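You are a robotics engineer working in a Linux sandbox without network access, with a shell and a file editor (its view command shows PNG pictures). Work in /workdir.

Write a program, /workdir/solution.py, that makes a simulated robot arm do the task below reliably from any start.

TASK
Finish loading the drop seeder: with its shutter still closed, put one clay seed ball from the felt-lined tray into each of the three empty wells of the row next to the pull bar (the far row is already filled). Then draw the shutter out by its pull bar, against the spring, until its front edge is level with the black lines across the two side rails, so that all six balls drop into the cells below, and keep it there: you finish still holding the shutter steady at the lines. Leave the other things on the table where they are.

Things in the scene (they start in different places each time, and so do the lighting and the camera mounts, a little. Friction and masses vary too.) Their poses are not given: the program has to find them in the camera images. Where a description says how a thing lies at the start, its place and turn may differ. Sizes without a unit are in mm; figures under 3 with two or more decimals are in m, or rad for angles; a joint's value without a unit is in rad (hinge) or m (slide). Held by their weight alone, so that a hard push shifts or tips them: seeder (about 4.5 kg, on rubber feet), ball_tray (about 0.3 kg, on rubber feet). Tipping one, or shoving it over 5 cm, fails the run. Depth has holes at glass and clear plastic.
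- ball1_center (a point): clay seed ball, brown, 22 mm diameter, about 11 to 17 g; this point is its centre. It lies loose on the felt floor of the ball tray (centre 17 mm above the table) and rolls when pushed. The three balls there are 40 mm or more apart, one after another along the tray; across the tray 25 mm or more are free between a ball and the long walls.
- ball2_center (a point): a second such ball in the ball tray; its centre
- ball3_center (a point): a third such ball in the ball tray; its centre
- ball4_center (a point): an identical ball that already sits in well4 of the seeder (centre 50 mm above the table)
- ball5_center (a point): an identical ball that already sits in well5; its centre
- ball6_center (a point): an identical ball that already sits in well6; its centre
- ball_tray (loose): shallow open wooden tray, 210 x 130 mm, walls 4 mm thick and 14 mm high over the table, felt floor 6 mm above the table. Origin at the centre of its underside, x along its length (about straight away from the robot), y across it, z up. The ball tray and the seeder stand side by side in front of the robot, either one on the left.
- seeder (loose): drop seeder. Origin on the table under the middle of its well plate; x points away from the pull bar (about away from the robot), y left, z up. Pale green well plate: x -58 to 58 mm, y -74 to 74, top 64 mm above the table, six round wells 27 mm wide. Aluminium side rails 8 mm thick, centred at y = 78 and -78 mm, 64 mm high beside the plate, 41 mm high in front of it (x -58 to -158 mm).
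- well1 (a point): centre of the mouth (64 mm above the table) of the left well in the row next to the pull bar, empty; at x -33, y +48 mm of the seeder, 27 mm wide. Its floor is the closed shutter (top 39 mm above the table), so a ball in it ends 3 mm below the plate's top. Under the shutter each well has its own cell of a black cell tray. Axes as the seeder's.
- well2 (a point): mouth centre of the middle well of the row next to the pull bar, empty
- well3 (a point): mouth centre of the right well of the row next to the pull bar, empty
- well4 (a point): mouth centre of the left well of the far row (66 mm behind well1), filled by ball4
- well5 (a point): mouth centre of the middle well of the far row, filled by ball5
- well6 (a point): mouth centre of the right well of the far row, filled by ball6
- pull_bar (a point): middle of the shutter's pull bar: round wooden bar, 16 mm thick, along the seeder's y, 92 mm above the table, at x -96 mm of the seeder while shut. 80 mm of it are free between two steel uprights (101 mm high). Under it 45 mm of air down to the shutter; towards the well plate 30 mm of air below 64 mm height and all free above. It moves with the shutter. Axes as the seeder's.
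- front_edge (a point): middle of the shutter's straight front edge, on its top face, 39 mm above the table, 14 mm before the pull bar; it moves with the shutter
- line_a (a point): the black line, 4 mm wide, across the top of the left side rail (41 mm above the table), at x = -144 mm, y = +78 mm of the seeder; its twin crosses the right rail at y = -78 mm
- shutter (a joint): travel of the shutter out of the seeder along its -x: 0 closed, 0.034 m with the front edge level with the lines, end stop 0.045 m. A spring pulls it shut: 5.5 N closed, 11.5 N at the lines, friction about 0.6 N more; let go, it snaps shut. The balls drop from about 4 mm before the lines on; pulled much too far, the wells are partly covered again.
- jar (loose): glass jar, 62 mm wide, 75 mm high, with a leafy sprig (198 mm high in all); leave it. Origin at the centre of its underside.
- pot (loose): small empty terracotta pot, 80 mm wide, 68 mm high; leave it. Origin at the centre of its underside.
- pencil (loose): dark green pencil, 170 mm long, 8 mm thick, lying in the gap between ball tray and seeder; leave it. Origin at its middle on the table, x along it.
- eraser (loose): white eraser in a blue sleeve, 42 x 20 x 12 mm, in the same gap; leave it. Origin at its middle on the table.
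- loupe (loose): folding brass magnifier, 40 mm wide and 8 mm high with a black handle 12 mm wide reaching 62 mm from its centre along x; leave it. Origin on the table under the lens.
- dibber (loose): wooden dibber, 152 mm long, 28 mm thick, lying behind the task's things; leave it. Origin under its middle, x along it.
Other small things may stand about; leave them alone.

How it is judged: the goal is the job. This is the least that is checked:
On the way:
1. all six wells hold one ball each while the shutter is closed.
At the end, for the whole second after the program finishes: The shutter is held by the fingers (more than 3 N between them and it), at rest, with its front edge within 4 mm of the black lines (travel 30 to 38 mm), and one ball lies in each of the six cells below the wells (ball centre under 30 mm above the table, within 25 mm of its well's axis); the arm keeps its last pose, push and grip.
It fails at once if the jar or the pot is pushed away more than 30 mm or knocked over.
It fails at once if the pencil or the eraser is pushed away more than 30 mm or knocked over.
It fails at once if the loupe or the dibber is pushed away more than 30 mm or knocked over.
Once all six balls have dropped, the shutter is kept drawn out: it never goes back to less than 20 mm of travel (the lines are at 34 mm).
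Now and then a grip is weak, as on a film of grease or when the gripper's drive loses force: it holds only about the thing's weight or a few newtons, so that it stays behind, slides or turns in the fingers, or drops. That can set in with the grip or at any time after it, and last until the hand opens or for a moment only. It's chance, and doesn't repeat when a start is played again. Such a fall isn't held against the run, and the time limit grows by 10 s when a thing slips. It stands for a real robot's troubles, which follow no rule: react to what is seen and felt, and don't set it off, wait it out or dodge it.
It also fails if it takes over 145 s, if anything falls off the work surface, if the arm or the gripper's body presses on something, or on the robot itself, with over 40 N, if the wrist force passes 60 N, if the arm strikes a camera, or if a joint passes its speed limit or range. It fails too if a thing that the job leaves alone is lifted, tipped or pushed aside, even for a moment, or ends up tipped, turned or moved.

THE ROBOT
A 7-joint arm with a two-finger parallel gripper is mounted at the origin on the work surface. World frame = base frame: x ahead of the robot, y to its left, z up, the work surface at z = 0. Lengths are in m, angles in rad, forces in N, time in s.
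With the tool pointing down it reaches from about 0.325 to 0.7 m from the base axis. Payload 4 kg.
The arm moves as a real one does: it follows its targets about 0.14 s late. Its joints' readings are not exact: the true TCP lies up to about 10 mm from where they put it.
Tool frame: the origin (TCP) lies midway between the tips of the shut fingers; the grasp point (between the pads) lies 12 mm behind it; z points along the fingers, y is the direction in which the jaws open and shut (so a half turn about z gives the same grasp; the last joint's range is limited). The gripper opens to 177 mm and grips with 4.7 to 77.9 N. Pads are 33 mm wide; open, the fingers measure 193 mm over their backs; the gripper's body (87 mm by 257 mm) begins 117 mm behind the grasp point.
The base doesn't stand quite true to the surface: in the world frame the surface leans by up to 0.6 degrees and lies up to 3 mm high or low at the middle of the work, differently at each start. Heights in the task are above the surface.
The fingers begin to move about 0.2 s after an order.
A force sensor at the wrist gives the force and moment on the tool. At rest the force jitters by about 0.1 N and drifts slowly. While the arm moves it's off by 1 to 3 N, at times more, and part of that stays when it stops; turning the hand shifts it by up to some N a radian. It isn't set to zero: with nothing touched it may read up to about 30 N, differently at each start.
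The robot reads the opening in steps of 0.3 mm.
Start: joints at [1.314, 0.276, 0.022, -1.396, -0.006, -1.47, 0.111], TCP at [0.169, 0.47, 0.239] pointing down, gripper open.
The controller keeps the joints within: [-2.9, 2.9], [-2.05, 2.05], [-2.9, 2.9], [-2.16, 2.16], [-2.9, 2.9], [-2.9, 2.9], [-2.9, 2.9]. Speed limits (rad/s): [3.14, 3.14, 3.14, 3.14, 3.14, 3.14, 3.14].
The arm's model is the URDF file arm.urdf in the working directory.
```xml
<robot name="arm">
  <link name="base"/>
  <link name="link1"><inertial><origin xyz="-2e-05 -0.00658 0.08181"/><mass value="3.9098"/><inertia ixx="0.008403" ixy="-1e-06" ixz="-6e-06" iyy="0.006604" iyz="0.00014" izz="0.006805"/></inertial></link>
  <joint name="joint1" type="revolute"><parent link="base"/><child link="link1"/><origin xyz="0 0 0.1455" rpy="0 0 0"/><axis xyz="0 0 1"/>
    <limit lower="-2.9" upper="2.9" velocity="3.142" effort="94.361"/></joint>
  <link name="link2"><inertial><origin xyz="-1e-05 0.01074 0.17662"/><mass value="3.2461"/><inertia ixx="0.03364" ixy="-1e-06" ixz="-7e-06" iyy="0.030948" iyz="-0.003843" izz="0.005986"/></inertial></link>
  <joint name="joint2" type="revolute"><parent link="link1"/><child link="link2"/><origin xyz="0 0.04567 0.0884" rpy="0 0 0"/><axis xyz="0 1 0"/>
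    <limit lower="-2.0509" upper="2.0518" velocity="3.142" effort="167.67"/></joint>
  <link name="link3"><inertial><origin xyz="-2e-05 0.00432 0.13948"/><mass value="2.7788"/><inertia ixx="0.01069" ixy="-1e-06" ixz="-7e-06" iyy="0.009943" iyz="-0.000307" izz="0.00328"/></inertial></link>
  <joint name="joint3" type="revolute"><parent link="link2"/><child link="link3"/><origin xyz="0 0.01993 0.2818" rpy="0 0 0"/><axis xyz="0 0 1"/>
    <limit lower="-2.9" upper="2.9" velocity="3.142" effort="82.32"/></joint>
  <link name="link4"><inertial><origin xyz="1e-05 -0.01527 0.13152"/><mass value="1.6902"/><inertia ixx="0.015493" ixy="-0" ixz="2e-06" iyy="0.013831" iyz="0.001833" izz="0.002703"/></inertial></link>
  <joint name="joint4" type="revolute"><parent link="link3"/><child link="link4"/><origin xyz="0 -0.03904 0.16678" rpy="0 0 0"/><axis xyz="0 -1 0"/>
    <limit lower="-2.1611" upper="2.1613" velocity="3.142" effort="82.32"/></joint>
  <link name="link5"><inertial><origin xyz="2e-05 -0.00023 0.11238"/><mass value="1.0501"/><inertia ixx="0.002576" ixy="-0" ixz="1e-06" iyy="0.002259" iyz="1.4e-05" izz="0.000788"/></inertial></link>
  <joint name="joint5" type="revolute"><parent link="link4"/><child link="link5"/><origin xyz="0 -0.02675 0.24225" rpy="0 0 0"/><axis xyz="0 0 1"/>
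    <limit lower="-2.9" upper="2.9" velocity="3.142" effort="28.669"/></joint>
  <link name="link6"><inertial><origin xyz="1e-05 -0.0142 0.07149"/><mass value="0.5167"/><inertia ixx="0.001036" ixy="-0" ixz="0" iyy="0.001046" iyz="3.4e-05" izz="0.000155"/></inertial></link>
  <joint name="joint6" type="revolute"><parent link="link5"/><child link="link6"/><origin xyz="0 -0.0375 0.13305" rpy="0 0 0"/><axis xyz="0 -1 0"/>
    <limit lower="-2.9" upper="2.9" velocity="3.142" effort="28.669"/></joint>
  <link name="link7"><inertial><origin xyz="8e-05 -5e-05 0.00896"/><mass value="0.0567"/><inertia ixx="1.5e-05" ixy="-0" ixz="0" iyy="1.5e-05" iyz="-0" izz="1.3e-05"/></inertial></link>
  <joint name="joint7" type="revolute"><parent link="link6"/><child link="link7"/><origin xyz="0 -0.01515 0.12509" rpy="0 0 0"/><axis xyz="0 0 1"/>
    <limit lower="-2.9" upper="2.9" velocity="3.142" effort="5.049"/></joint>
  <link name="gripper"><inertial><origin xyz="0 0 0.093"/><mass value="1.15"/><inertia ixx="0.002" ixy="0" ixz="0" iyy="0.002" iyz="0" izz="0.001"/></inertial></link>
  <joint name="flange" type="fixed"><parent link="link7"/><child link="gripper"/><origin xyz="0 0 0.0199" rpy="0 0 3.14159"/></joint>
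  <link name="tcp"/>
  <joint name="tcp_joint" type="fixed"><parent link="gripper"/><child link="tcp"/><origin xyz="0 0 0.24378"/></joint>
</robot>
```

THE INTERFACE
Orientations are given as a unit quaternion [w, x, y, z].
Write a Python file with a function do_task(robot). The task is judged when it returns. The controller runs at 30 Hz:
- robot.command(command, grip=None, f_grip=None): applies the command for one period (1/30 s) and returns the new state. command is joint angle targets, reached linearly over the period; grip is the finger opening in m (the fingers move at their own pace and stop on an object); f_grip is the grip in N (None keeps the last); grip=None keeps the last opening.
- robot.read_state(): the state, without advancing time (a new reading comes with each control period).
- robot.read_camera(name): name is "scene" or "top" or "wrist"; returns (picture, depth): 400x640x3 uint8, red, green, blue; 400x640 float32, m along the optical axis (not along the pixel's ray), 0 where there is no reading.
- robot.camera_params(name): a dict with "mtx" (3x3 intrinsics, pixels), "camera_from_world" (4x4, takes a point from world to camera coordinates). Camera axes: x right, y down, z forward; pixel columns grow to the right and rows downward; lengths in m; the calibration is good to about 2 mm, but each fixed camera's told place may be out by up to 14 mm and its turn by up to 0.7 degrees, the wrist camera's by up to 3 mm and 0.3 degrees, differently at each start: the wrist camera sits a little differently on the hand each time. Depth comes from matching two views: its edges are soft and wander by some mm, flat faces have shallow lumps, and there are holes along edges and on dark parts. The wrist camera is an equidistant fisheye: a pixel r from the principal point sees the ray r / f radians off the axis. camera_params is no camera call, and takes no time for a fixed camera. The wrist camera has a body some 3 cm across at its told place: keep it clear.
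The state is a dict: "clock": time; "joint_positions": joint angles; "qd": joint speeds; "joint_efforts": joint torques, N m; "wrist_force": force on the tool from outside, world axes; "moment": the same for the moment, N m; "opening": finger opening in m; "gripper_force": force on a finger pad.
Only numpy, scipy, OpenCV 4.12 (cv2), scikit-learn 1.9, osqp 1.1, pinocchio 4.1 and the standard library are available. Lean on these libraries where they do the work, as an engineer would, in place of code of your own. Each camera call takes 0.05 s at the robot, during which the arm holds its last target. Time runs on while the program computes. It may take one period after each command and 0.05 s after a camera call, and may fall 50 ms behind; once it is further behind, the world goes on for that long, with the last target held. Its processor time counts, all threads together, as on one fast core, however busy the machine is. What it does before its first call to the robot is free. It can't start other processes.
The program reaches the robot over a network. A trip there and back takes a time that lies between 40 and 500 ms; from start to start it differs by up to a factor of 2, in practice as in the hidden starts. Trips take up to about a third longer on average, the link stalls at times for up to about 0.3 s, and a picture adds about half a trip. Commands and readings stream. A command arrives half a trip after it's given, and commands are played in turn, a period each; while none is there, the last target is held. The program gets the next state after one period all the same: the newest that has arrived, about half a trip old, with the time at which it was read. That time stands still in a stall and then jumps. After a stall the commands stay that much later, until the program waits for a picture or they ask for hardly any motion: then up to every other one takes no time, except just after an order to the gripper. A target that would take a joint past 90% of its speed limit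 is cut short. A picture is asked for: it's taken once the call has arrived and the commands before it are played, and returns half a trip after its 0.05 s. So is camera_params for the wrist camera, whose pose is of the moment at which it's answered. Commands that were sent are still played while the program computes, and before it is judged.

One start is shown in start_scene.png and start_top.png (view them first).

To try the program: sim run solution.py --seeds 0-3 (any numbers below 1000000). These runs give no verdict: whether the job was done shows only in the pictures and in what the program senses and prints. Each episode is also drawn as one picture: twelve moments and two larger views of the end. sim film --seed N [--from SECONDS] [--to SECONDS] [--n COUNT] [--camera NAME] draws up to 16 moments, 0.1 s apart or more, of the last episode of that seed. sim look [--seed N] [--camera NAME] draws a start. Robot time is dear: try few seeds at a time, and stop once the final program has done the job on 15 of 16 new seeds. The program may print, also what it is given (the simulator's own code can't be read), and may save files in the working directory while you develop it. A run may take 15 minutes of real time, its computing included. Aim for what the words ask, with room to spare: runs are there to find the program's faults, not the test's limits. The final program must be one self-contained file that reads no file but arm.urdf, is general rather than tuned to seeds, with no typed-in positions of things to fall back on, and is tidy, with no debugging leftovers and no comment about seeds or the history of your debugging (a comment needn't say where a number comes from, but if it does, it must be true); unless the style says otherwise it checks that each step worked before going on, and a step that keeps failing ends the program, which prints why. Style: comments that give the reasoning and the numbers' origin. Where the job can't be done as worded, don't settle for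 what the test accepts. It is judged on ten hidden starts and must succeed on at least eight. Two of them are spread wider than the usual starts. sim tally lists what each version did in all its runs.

View /workdir/start_scene.png

View /workdir/start_top.png

```bash
cd /workdir; ls -la; sim --help; sim run --help; sim film --help; sim look --help; nproc; python3 -c "import matplotlib; print(1)"
```

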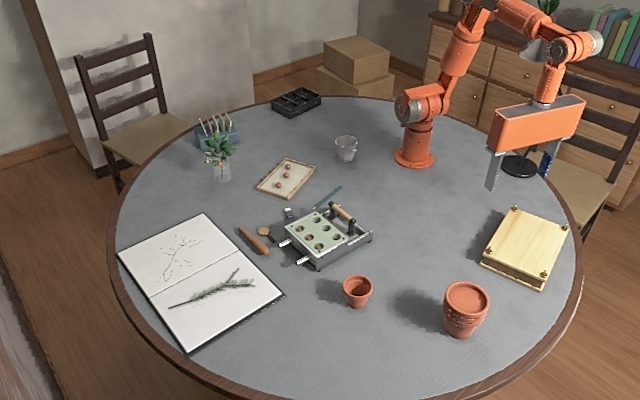

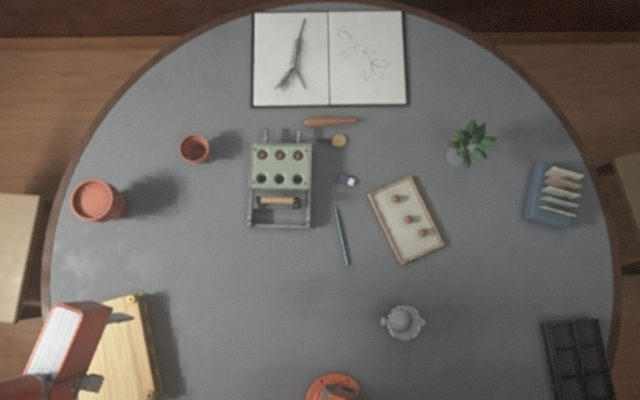

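```text
total 704
drwxr-xr-x  3 agent agent   4096 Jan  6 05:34 .
drwxr-xr-x 23 root  root    4096 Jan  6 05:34 ..
-rw-r--r--  1 agent agent   3474 Jan  1  1970 arm.urdf
drwxr-xr-x  2 agent agent   4096 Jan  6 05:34 pics
-rw-r--r--  1 agent agent 390972 Jan  1  1970 start_scene.png
-rw-r--r--  1 agent agent 308383 Jan  1  1970 start_top.png
usage: sim [-h] {run,look,film,tally} ...

positional arguments:
  {run,look,film,tally}

options:
  -h, --help            show this help message and exit
usage: sim run [-h] [--seeds SEEDS] [--film] program

positional arguments:
  program

options:
  -h, --help     show this help message and exit
  --seeds SEEDS
  --film
usage: sim film [-h] [--seed SEED] [--from START] [--to STOP] [--n N]
                [--camera CAMERA]

options:
  -h, --help       show this help message and exit
  --seed SEED
  --from START
  --to STOP
  --n N
  --camera CAMERA
usage: sim look [-h] [--seed SEED] [--camera CAMERA]

options:
  -h, --help       show this help message and exit
  --seed SEED
  --camera CAMERA
4
Traceback (most recent call last):
  File "<string>", line 1, in <module>
    import matplotlib; print(1)
    ^^^^^^^^^^^^^^^^^
ModuleNotFoundError: No module named 'matplotlib'
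```

```bash
cd /workdir; sim look --seed 0 --camera wrist; for s in 1 2 3 4 5 6; do sim look --seed $s --camera top; done; ls -la pics; cat arm.urdf | head -5; sim tally
```

```text
picture: /workdir/pics/look_1.png
picture: /workdir/pics/look_2.png
picture: /workdir/pics/look_3.png
picture: /workdir/pics/look_4.png
picture: /workdir/pics/look_5.png
picture: /workdir/pics/look_6.png
picture: /workdir/pics/look_7.png
total 2188
drwxr-xr-x 2 agent agent   4096 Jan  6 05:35 .
drwxr-xr-x 3 agent agent   4096 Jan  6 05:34 ..
-rw-r--r-- 1 agent agent 362430 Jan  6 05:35 look_1.png
-rw-r--r-- 1 agent agent 310300 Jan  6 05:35 look_2.png
-rw-r--r-- 1 agent agent 311913 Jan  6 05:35 look_3.png
-rw-r--r-- 1 agent agent 310792 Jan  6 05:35 look_4.png
-rw-r--r-- 1 agent agent 309184 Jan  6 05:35 look_5.png
-rw-r--r-- 1 agent agent 310087 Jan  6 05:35 look_6.png
-rw-r--r-- 1 agent agent 307036 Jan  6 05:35 look_7.png
<robot name="arm">
  <link name="base"/>
  <link name="link1"><inertial><origin xyz="-2e-05 -0.00658 0.08181"/><mass value="3.9098"/><inertia ixx="0.008403" ixy="-1e-06" ixz="-6e-06" iyy="0.006604" iyz="0.00014" izz="0.006805"/></inertial></link>
  <joint name="joint1" type="revolute"><parent link="base"/><child link="link1"/><origin xyz="0 0 0.1455" rpy="0 0 0"/><axis xyz="0 0 1"/>
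    <limit lower="-2.9" upper="2.9" velocity="3.142" effort="94.361"/></joint>
no runs yet
```

```bash
cd /workdir; python3 -c "
import cv2,numpy as np
im=[cv2.imread(f'pics/look_{i}.png') for i in range(2,8)]
cv2.imwrite('m.png',np.vstack([np.hstack(im[i:i+2]) for i in (0,2,4)]))"
```

View /workdir/m.png

View /workdir/pics/look_1.png

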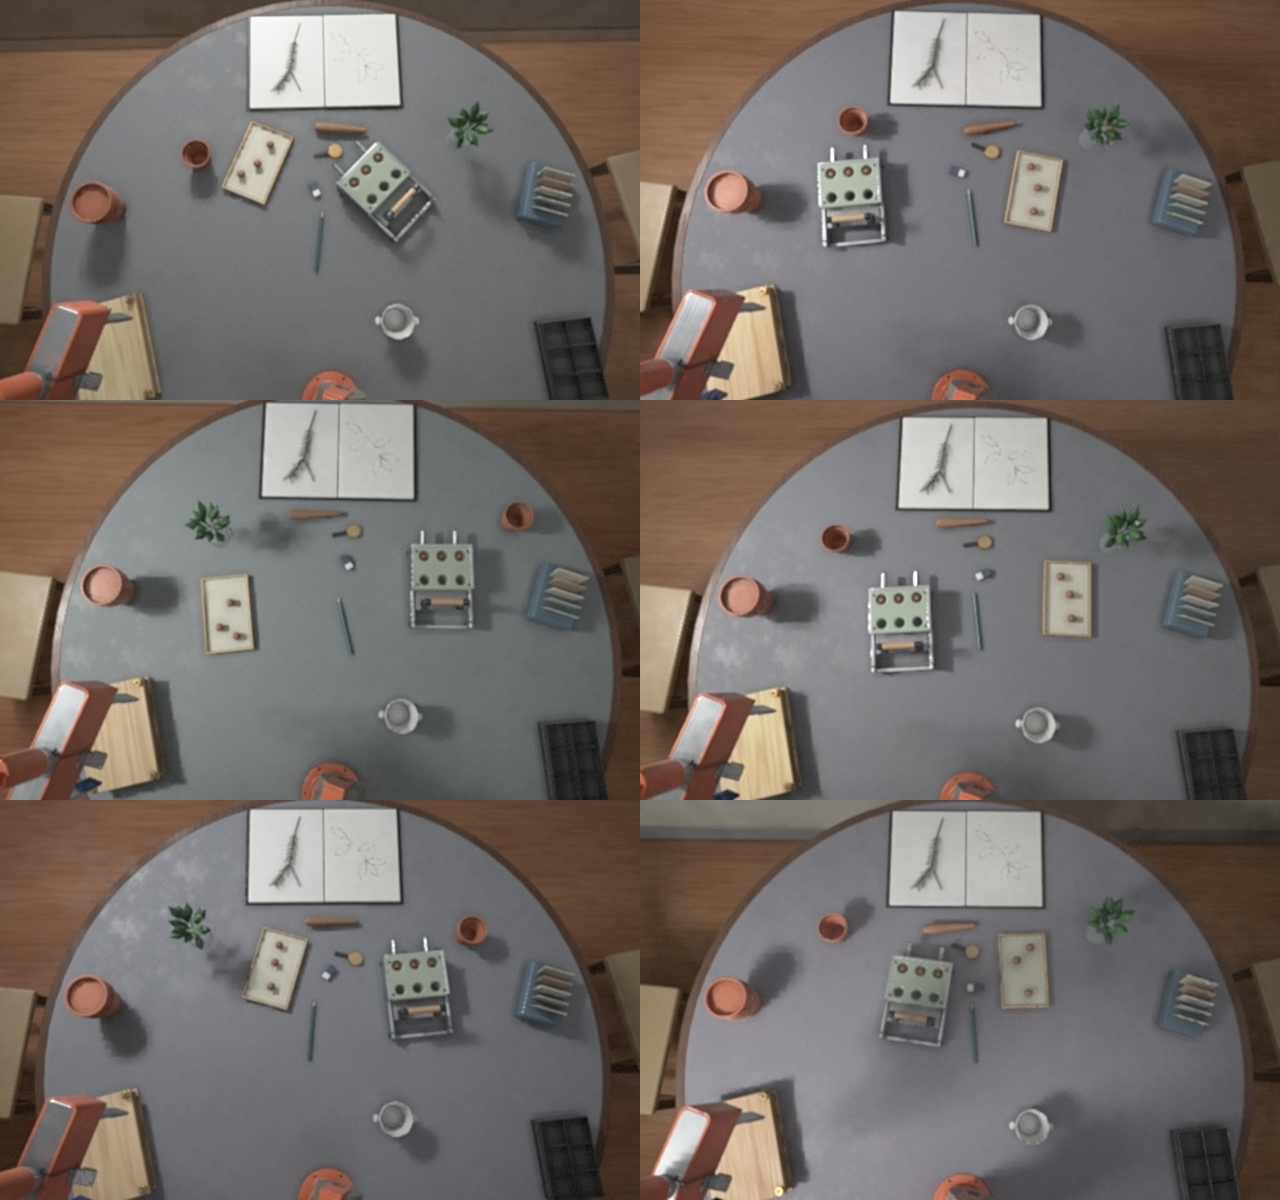

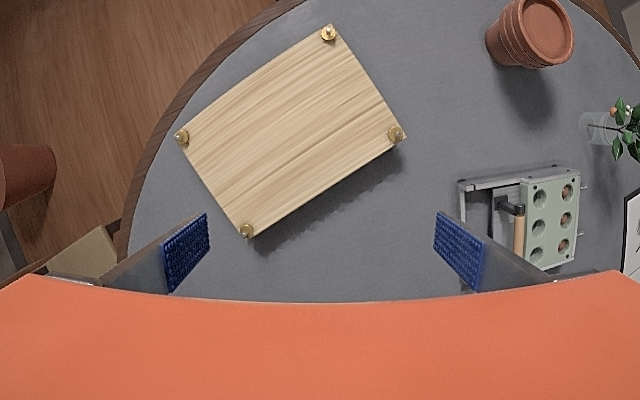

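```bash
cd /workdir; mkdir -p data; cat > probe0.py <<'E'
import numpy as np, pickle, time
def do_task(robot):
    s=robot.read_state(); d={'s':s}
    for c in ('top','scene','wrist'):
        d[c]=(robot.read_camera(c),robot.camera_params(c))
        print(c,d[c][1], robot.read_state()['clock'])
    print(s)
    pickle.dump(d,open('data/start_%d.pkl'%(time.time()*1000%1e8),'wb'))
E
sim run probe0.py --seeds 0-3; ls data
```

```text
seed 0: ran (3.22 s)
  peaks (forces smoothed over 0.04 s; joint_speed as a share of its limit): {'wrist_N': 0.01, 'joint_speed': 0.0}
  printed:
    top {'mtx': array([[442.80153509,   0.        , 325.33384736],
           [  0.        , 442.80153509, 193.97600593],
           [  0.        ,   0.        ,   1.        ]]), 'camera_from_world': array([[-0.01298805, -0.99990591, -0.00441294,  0.0040024 ],
           [-0.98468621,  0.01355743, -0.17380812,  0.54493063],
           [ 0.1738516 ,  0.00208793, -0.98476965,  1.13414753],
           [ 0.        ,  0.        ,  0.        ,  1.        ]])} 0.3583
    scene {'mtx': array([[471.52690538,   0.        , 317.88347123],
           [  0.        , 471.52690538, 193.71848208],
           [  0.        ,   0.        ,   1.        ]]), 'camera_from_world': array([[-0.77636787,  0.63002739,  0.01784422,  0.38406464],
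           [ 0.38805515,  0.50011717, -0.77414211, -0.14604783],
           [-0.49665494, -0.59409452, -0.63276028,  1.86752145],
           [ 0.        ,  0.        ,  0.        ,  1.        ]])} 0.9
    wrist {'mtx': array([[309.70691629,   0.        , 318.04924708],
           [  0.        , 309.70691629, 199.17014132],
           [  0.        ,   0.        ,   1.        ]]), 'camera_from_world': array([[ 0.94169645, -0.33645316, -0.00265839,  0.00384193],
           [-0.32833788, -0.9206512 ,  0.21117672,  0.46168884],
           [-0.07349853, -0.19799152, -0.97744428,  0.56961793],
           [ 0.        ,  0.        ,  0.        ,  1.        ]])} 1.7583
    {'clock': 0.0, 'joint_positions': array([ 1.31498025,  0.27984774,  0.02612717, -1.39633748, -0.00397556,
           -1.46778981,  0.11171224]), 'qd': array([-1.51052394e-03, -6.73709051e-04, -9.51957359e-04,  5.09049186e-04,
            5.54367580e-04,  2.67213626e-03,  7.90345573e-05]), 'joint_efforts': array([ -0.1035917 , -21.84165298,  -0.73585791,  15.36167652,
            -1.01093292,  -0.0529596 ,   0.07106837]), 'wrist_force': array([  6.93348877,  13.54948917, -22.7096396 ]), 'moment': array([ 0.33512598, -0.42662807, -0.15404894]), 'gripper_force': 0.0, 'opening': 0.177408}
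seed 1: ran (4.0 s)
  peaks (forces smoothed over 0.04 s; joint_speed as a share of its limit): {'wrist_N': 0.16, 'joint_speed': 0.0}
  printed:
    top {'mtx': array([[442.80153509,   0.        , 325.33384736],
           [  0.        , 442.80153509, 193.97600593],
           [  0.        ,   0.        ,   1.        ]]), 'camera_from_world': array([[-0.0199826 , -0.99976984, -0.00780846,  0.03092116],
           [-0.98455846,  0.02103589, -0.17378758,  0.52889344],
           [ 0.17391184,  0.00421515, -0.9847522 ,  1.15133576],
           [ 0.        ,  0.        ,  0.        ,  1.        ]])} 0.475
    scene {'mtx': array([[471.52690538,   0.        , 317.88347123],
           [  0.        , 471.52690538, 193.71848208],
           [  0.        ,   0.        ,   1.        ]]), 'camera_from_world': array([[-0.76913982,  0.63894638,  0.01309401,  0.39312172],
           [ 0.38854257,  0.48378399, -0.78421153, -0.16559504],
           [-0.50740379, -0.59808074, -0.6203554 ,  1.83376228],
           [ 0.        ,  0.        ,  0.        ,  1.        ]])} 1.275
    wrist {'mtx': array([[309.70691629,   0.        , 318.04924708],
           [  0.        , 309.70691629, 199.17014132],
           [  0.        ,   0.        ,   1.        ]]), 'camera_from_world': array([[ 0.9421767 , -0.33510611, -0.00263736,  0.00353719],
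           [-0.32702575, -0.92112007,  0.21116812,  0.46168937],
           [-0.07319305, -0.1980952 , -0.9774462 ,  0.56961857],
           [ 0.        ,  0.        ,  0.        ,  1.        ]])} 2.4667
    {'clock': 0.0, 'joint_positions': array([ 1.31582748,  0.27984488,  0.02609214, -1.39634034, -0.00399646,
           -1.46778803,  0.11112093]), 'qd': array([ 4.90949286e-03,  3.45232294e-05,  9.26465057e-04,  2.11678637e-03,
           -6.47166341e-04,  1.06499885e-03, -7.25881734e-04]), 'joint_efforts': array([ -0.23542651, -21.56265637,  -1.00136306,  15.47495499,
            -0.96423945,   0.06917801,   0.06932946]), 'wrist_force': array([  2.07944206, -12.75789663,  -5.85169159]), 'moment': array([-0.14324073,  0.03796727, -0.14921034]), 'gripper_force': 0.0, 'opening': 0.177408}
seed 2: ran (3.83 s)
  peaks (forces smoothed over 0.04 s; joint_speed as a share of its limit): {'wrist_N': 0.01, 'joint_speed': 0.0}
  printed:
    top {'mtx': array([[442.80153509,   0.        , 325.33384736],
           [  0.        , 442.80153509, 193.97600593],
           [  0.        ,   0.        ,   1.        ]]), 'camera_from_world': array([[ 0.01062706, -0.99976793,  0.01873916, -0.00839163],
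           [-0.98311754, -0.0138698 , -0.18244873,  0.54790437],
           [ 0.1826663 , -0.0164839 , -0.98303678,  1.15882099],
           [ 0.        ,  0.        ,  0.        ,  1.        ]])} 0.475
    scene {'mtx': array([[471.52690538,   0.        , 317.88347123],
           [  0.        , 471.52690538, 193.71848208],
           [  0.        ,   0.        ,   1.        ]]), 'camera_from_world': array([[-0.77016357,  0.63772041, -0.01267882,  0.40376598],
           [ 0.40825494,  0.47757486, -0.77797825, -0.17679233],
           [-0.49007752, -0.6043467 , -0.62816327,  1.86369601],
           [ 0.        ,  0.        ,  0.        ,  1.        ]])} 1.1833
    wrist {'mtx': array([[309.70691629,   0.        , 318.04924708],
           [  0.        , 309.70691629, 199.17014132],
           [  0.        ,   0.        ,   1.        ]]), 'camera_from_world': array([[ 9.41309895e-01, -3.37543266e-01, -4.74979359e-04,
             2.38276004e-03],
           [-3.29859223e-01, -9.20178062e-01,  2.10867794e-01,
             4.61908399e-01],
           [-7.16140695e-02, -1.98335265e-01, -9.77514474e-01,
             5.69617748e-01],
           [ 0.00000000e+00,  0.00000000e+00,  0.00000000e+00,
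             1.00000000e+00]])} 2.3083
    {'clock': 0.0, 'joint_positions': array([ 1.31364182,  0.27985764,  0.02611525, -1.39633665, -0.00611494,
           -1.46770804,  0.1117485 ]), 'qd': array([ 0.00102581,  0.0005113 ,  0.00084081, -0.00051881,  0.00037974,
            0.00080874,  0.00020278]), 'joint_efforts': array([ 9.84127022e-02, -2.18996135e+01, -7.79703410e-01,  1.53529385e+01,
           -1.55634251e+00, -8.17647286e-03, -1.02921784e-02]), 'wrist_force': array([ -0.51640244,  -4.99246539, -19.44642439]), 'moment': array([ 0.16556298,  0.27211645, -0.07549358]), 'gripper_force': 0.0, 'opening': 0.177408}
seed 3: ran (4.06 s)
  peaks (forces smoothed over 0.04 s; joint_speed as a share of its limit): {'wrist_N': 0.1, 'joint_speed': 0.0}
  printed:
    top {'mtx': array([[442.80153509,   0.        , 325.33384736],
           [  0.        , 442.80153509, 193.97600593],
           [  0.        ,   0.        ,   1.        ]]), 'camera_from_world': array([[ 0.02351147, -0.99971142, -0.00492866,  0.0061689 ],
           [-0.98714085, -0.02243555, -0.15827064,  0.52120064],
           [ 0.15811439,  0.00858646, -0.98738347,  1.16507027],
           [ 0.        ,  0.        ,  0.        ,  1.        ]])} 0.5083
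    scene {'mtx': array([[471.52690538,   0.        , 317.88347123],
           [  0.        , 471.52690538, 193.71848208],
           [  0.        ,   0.        ,   1.        ]]), 'camera_from_world': array([[-0.77447222,  0.63242887, -0.01505011,  0.41907148],
           [ 0.40734502,  0.48035014, -0.77674563, -0.16921688],
           [-0.48400704, -0.60769851, -0.62963459,  1.85318972],
           [ 0.        ,  0.        ,  0.        ,  1.        ]])} 1.2667
    wrist {'mtx': array([[309.70691629,   0.        , 318.04924708],
           [  0.        , 309.70691629, 199.17014132],
           [  0.        ,   0.        ,   1.        ]]), 'camera_from_world': array([[ 9.40424747e-01, -3.40001166e-01, -7.08698349e-04,
             2.87793034e-03],
           [-3.32505599e-01, -9.20123703e-01,  2.06911569e-01,
             4.62777534e-01],
           [-7.10022649e-02, -1.94349114e-01, -9.78359392e-01,
             5.69843815e-01],
           [ 0.00000000e+00,  0.00000000e+00,  0.00000000e+00,
             1.00000000e+00]])} 2.5167
    {'clock': 0.0, 'joint_positions': array([ 1.31210985,  0.27573434,  0.02599941, -1.39631773, -0.00596153,
           -1.46776923,  0.11271487]), 'qd': array([ 1.54617908e-03,  3.91824035e-04,  6.19102514e-04, -7.26361799e-05,
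            8.04160163e-04, -1.08351942e-03,  1.30501913e-04]), 'joint_efforts': array([ 3.40280024e-01, -2.89923189e+01, -7.64618787e-01,  1.53224783e+01,
           -1.59384753e+00, -7.10562734e-03,  7.27099520e-02]), 'wrist_force': array([ 6.34702454, -0.11818234,  0.41174329]), 'moment': array([-0.00082543, -0.08615894, -0.0499778 ]), 'gripper_force': 0.0, 'opening': 0.177408}
4 run
start_13757903.pkl
start_13758073.pkl
start_13758452.pkl
start_13758760.pkl
```

```bash
cd /workdir; cat > an0.py <<'E'
import numpy as np,pickle,glob,pinocchio as pin,cv2
np.set_printoptions(precision=5,suppress=True)
m=pin.buildModelFromUrdf('arm.urdf');dd=m.createData();f=m.getFrameId('tcp')
def fk(q): pin.framesForwardKinematics(m,dd,q);return dd.oMf[f].homogeneous.copy()
for fn in sorted(glob.glob('data/start*')):
    d=pickle.load(open(fn,'rb'));T=fk(d['s']['joint_positions'])
    print(fn,d['s']['wrist_force']);print(np.linalg.inv(d['wrist'][1]['camera_from_world']@T))
print(T)
d=pickle.load(open(sorted(glob.glob('data/start*'))[0],'rb'))
rows=[]
for c,lo,hi in(('top',1,1.35),('wrist',.1,.65)):
    im,z=d[c][0]
    zz=cv2.applyColorMap(np.clip((z-lo)/(hi-lo)*255,0,255).astype('u1'),cv2.COLORMAP_TURBO);zz[z==0]=0
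    rows.append(np.hstack([im[...,::-1],zz]))
cv2.imwrite('m.png',np.vstack(rows))
E
python3 an0.py
```

View /workdir/m.png

```text
data/start_13757903.pkl [  6.93349  13.54949 -22.70964]
[[-0.00115 -0.978   -0.20859  0.07015]
 [ 1.      -0.0012   0.00008 -0.00142]
 [-0.00033 -0.20859  0.978   -0.22329]
 [ 0.       0.       0.       1.     ]]
data/start_13758073.pkl [ 6.34702 -0.11818  0.41174]
[[-0.00114 -0.978   -0.20859  0.07014]
 [ 1.      -0.00125  0.00039 -0.00136]
 [-0.00064 -0.20859  0.978   -0.2233 ]
 [ 0.       0.       0.       1.     ]]
data/start_13758452.pkl [ -0.5164   -4.99247 -19.44642]
[[-0.00115 -0.978   -0.20859  0.07016]
 [ 1.      -0.00121  0.00015 -0.0014 ]
 [-0.0004  -0.20859  0.978   -0.22329]
 [ 0.       0.       0.       1.     ]]
data/start_13758760.pkl [  2.07944 -12.7579   -5.85169]
[[-0.00113 -0.978   -0.20859  0.07015]
 [ 1.      -0.00117  0.00008 -0.00143]
 [-0.00032 -0.20859  0.978   -0.2233 ]
 [ 0.       0.       0.       1.     ]]
[[ 0.33403  0.94255 -0.00367  0.16644]
 [ 0.94256 -0.33404 -0.00149  0.47236]
 [-0.00263 -0.00296 -0.99999  0.23617]
 [ 0.       0.       0.       1.     ]]
```

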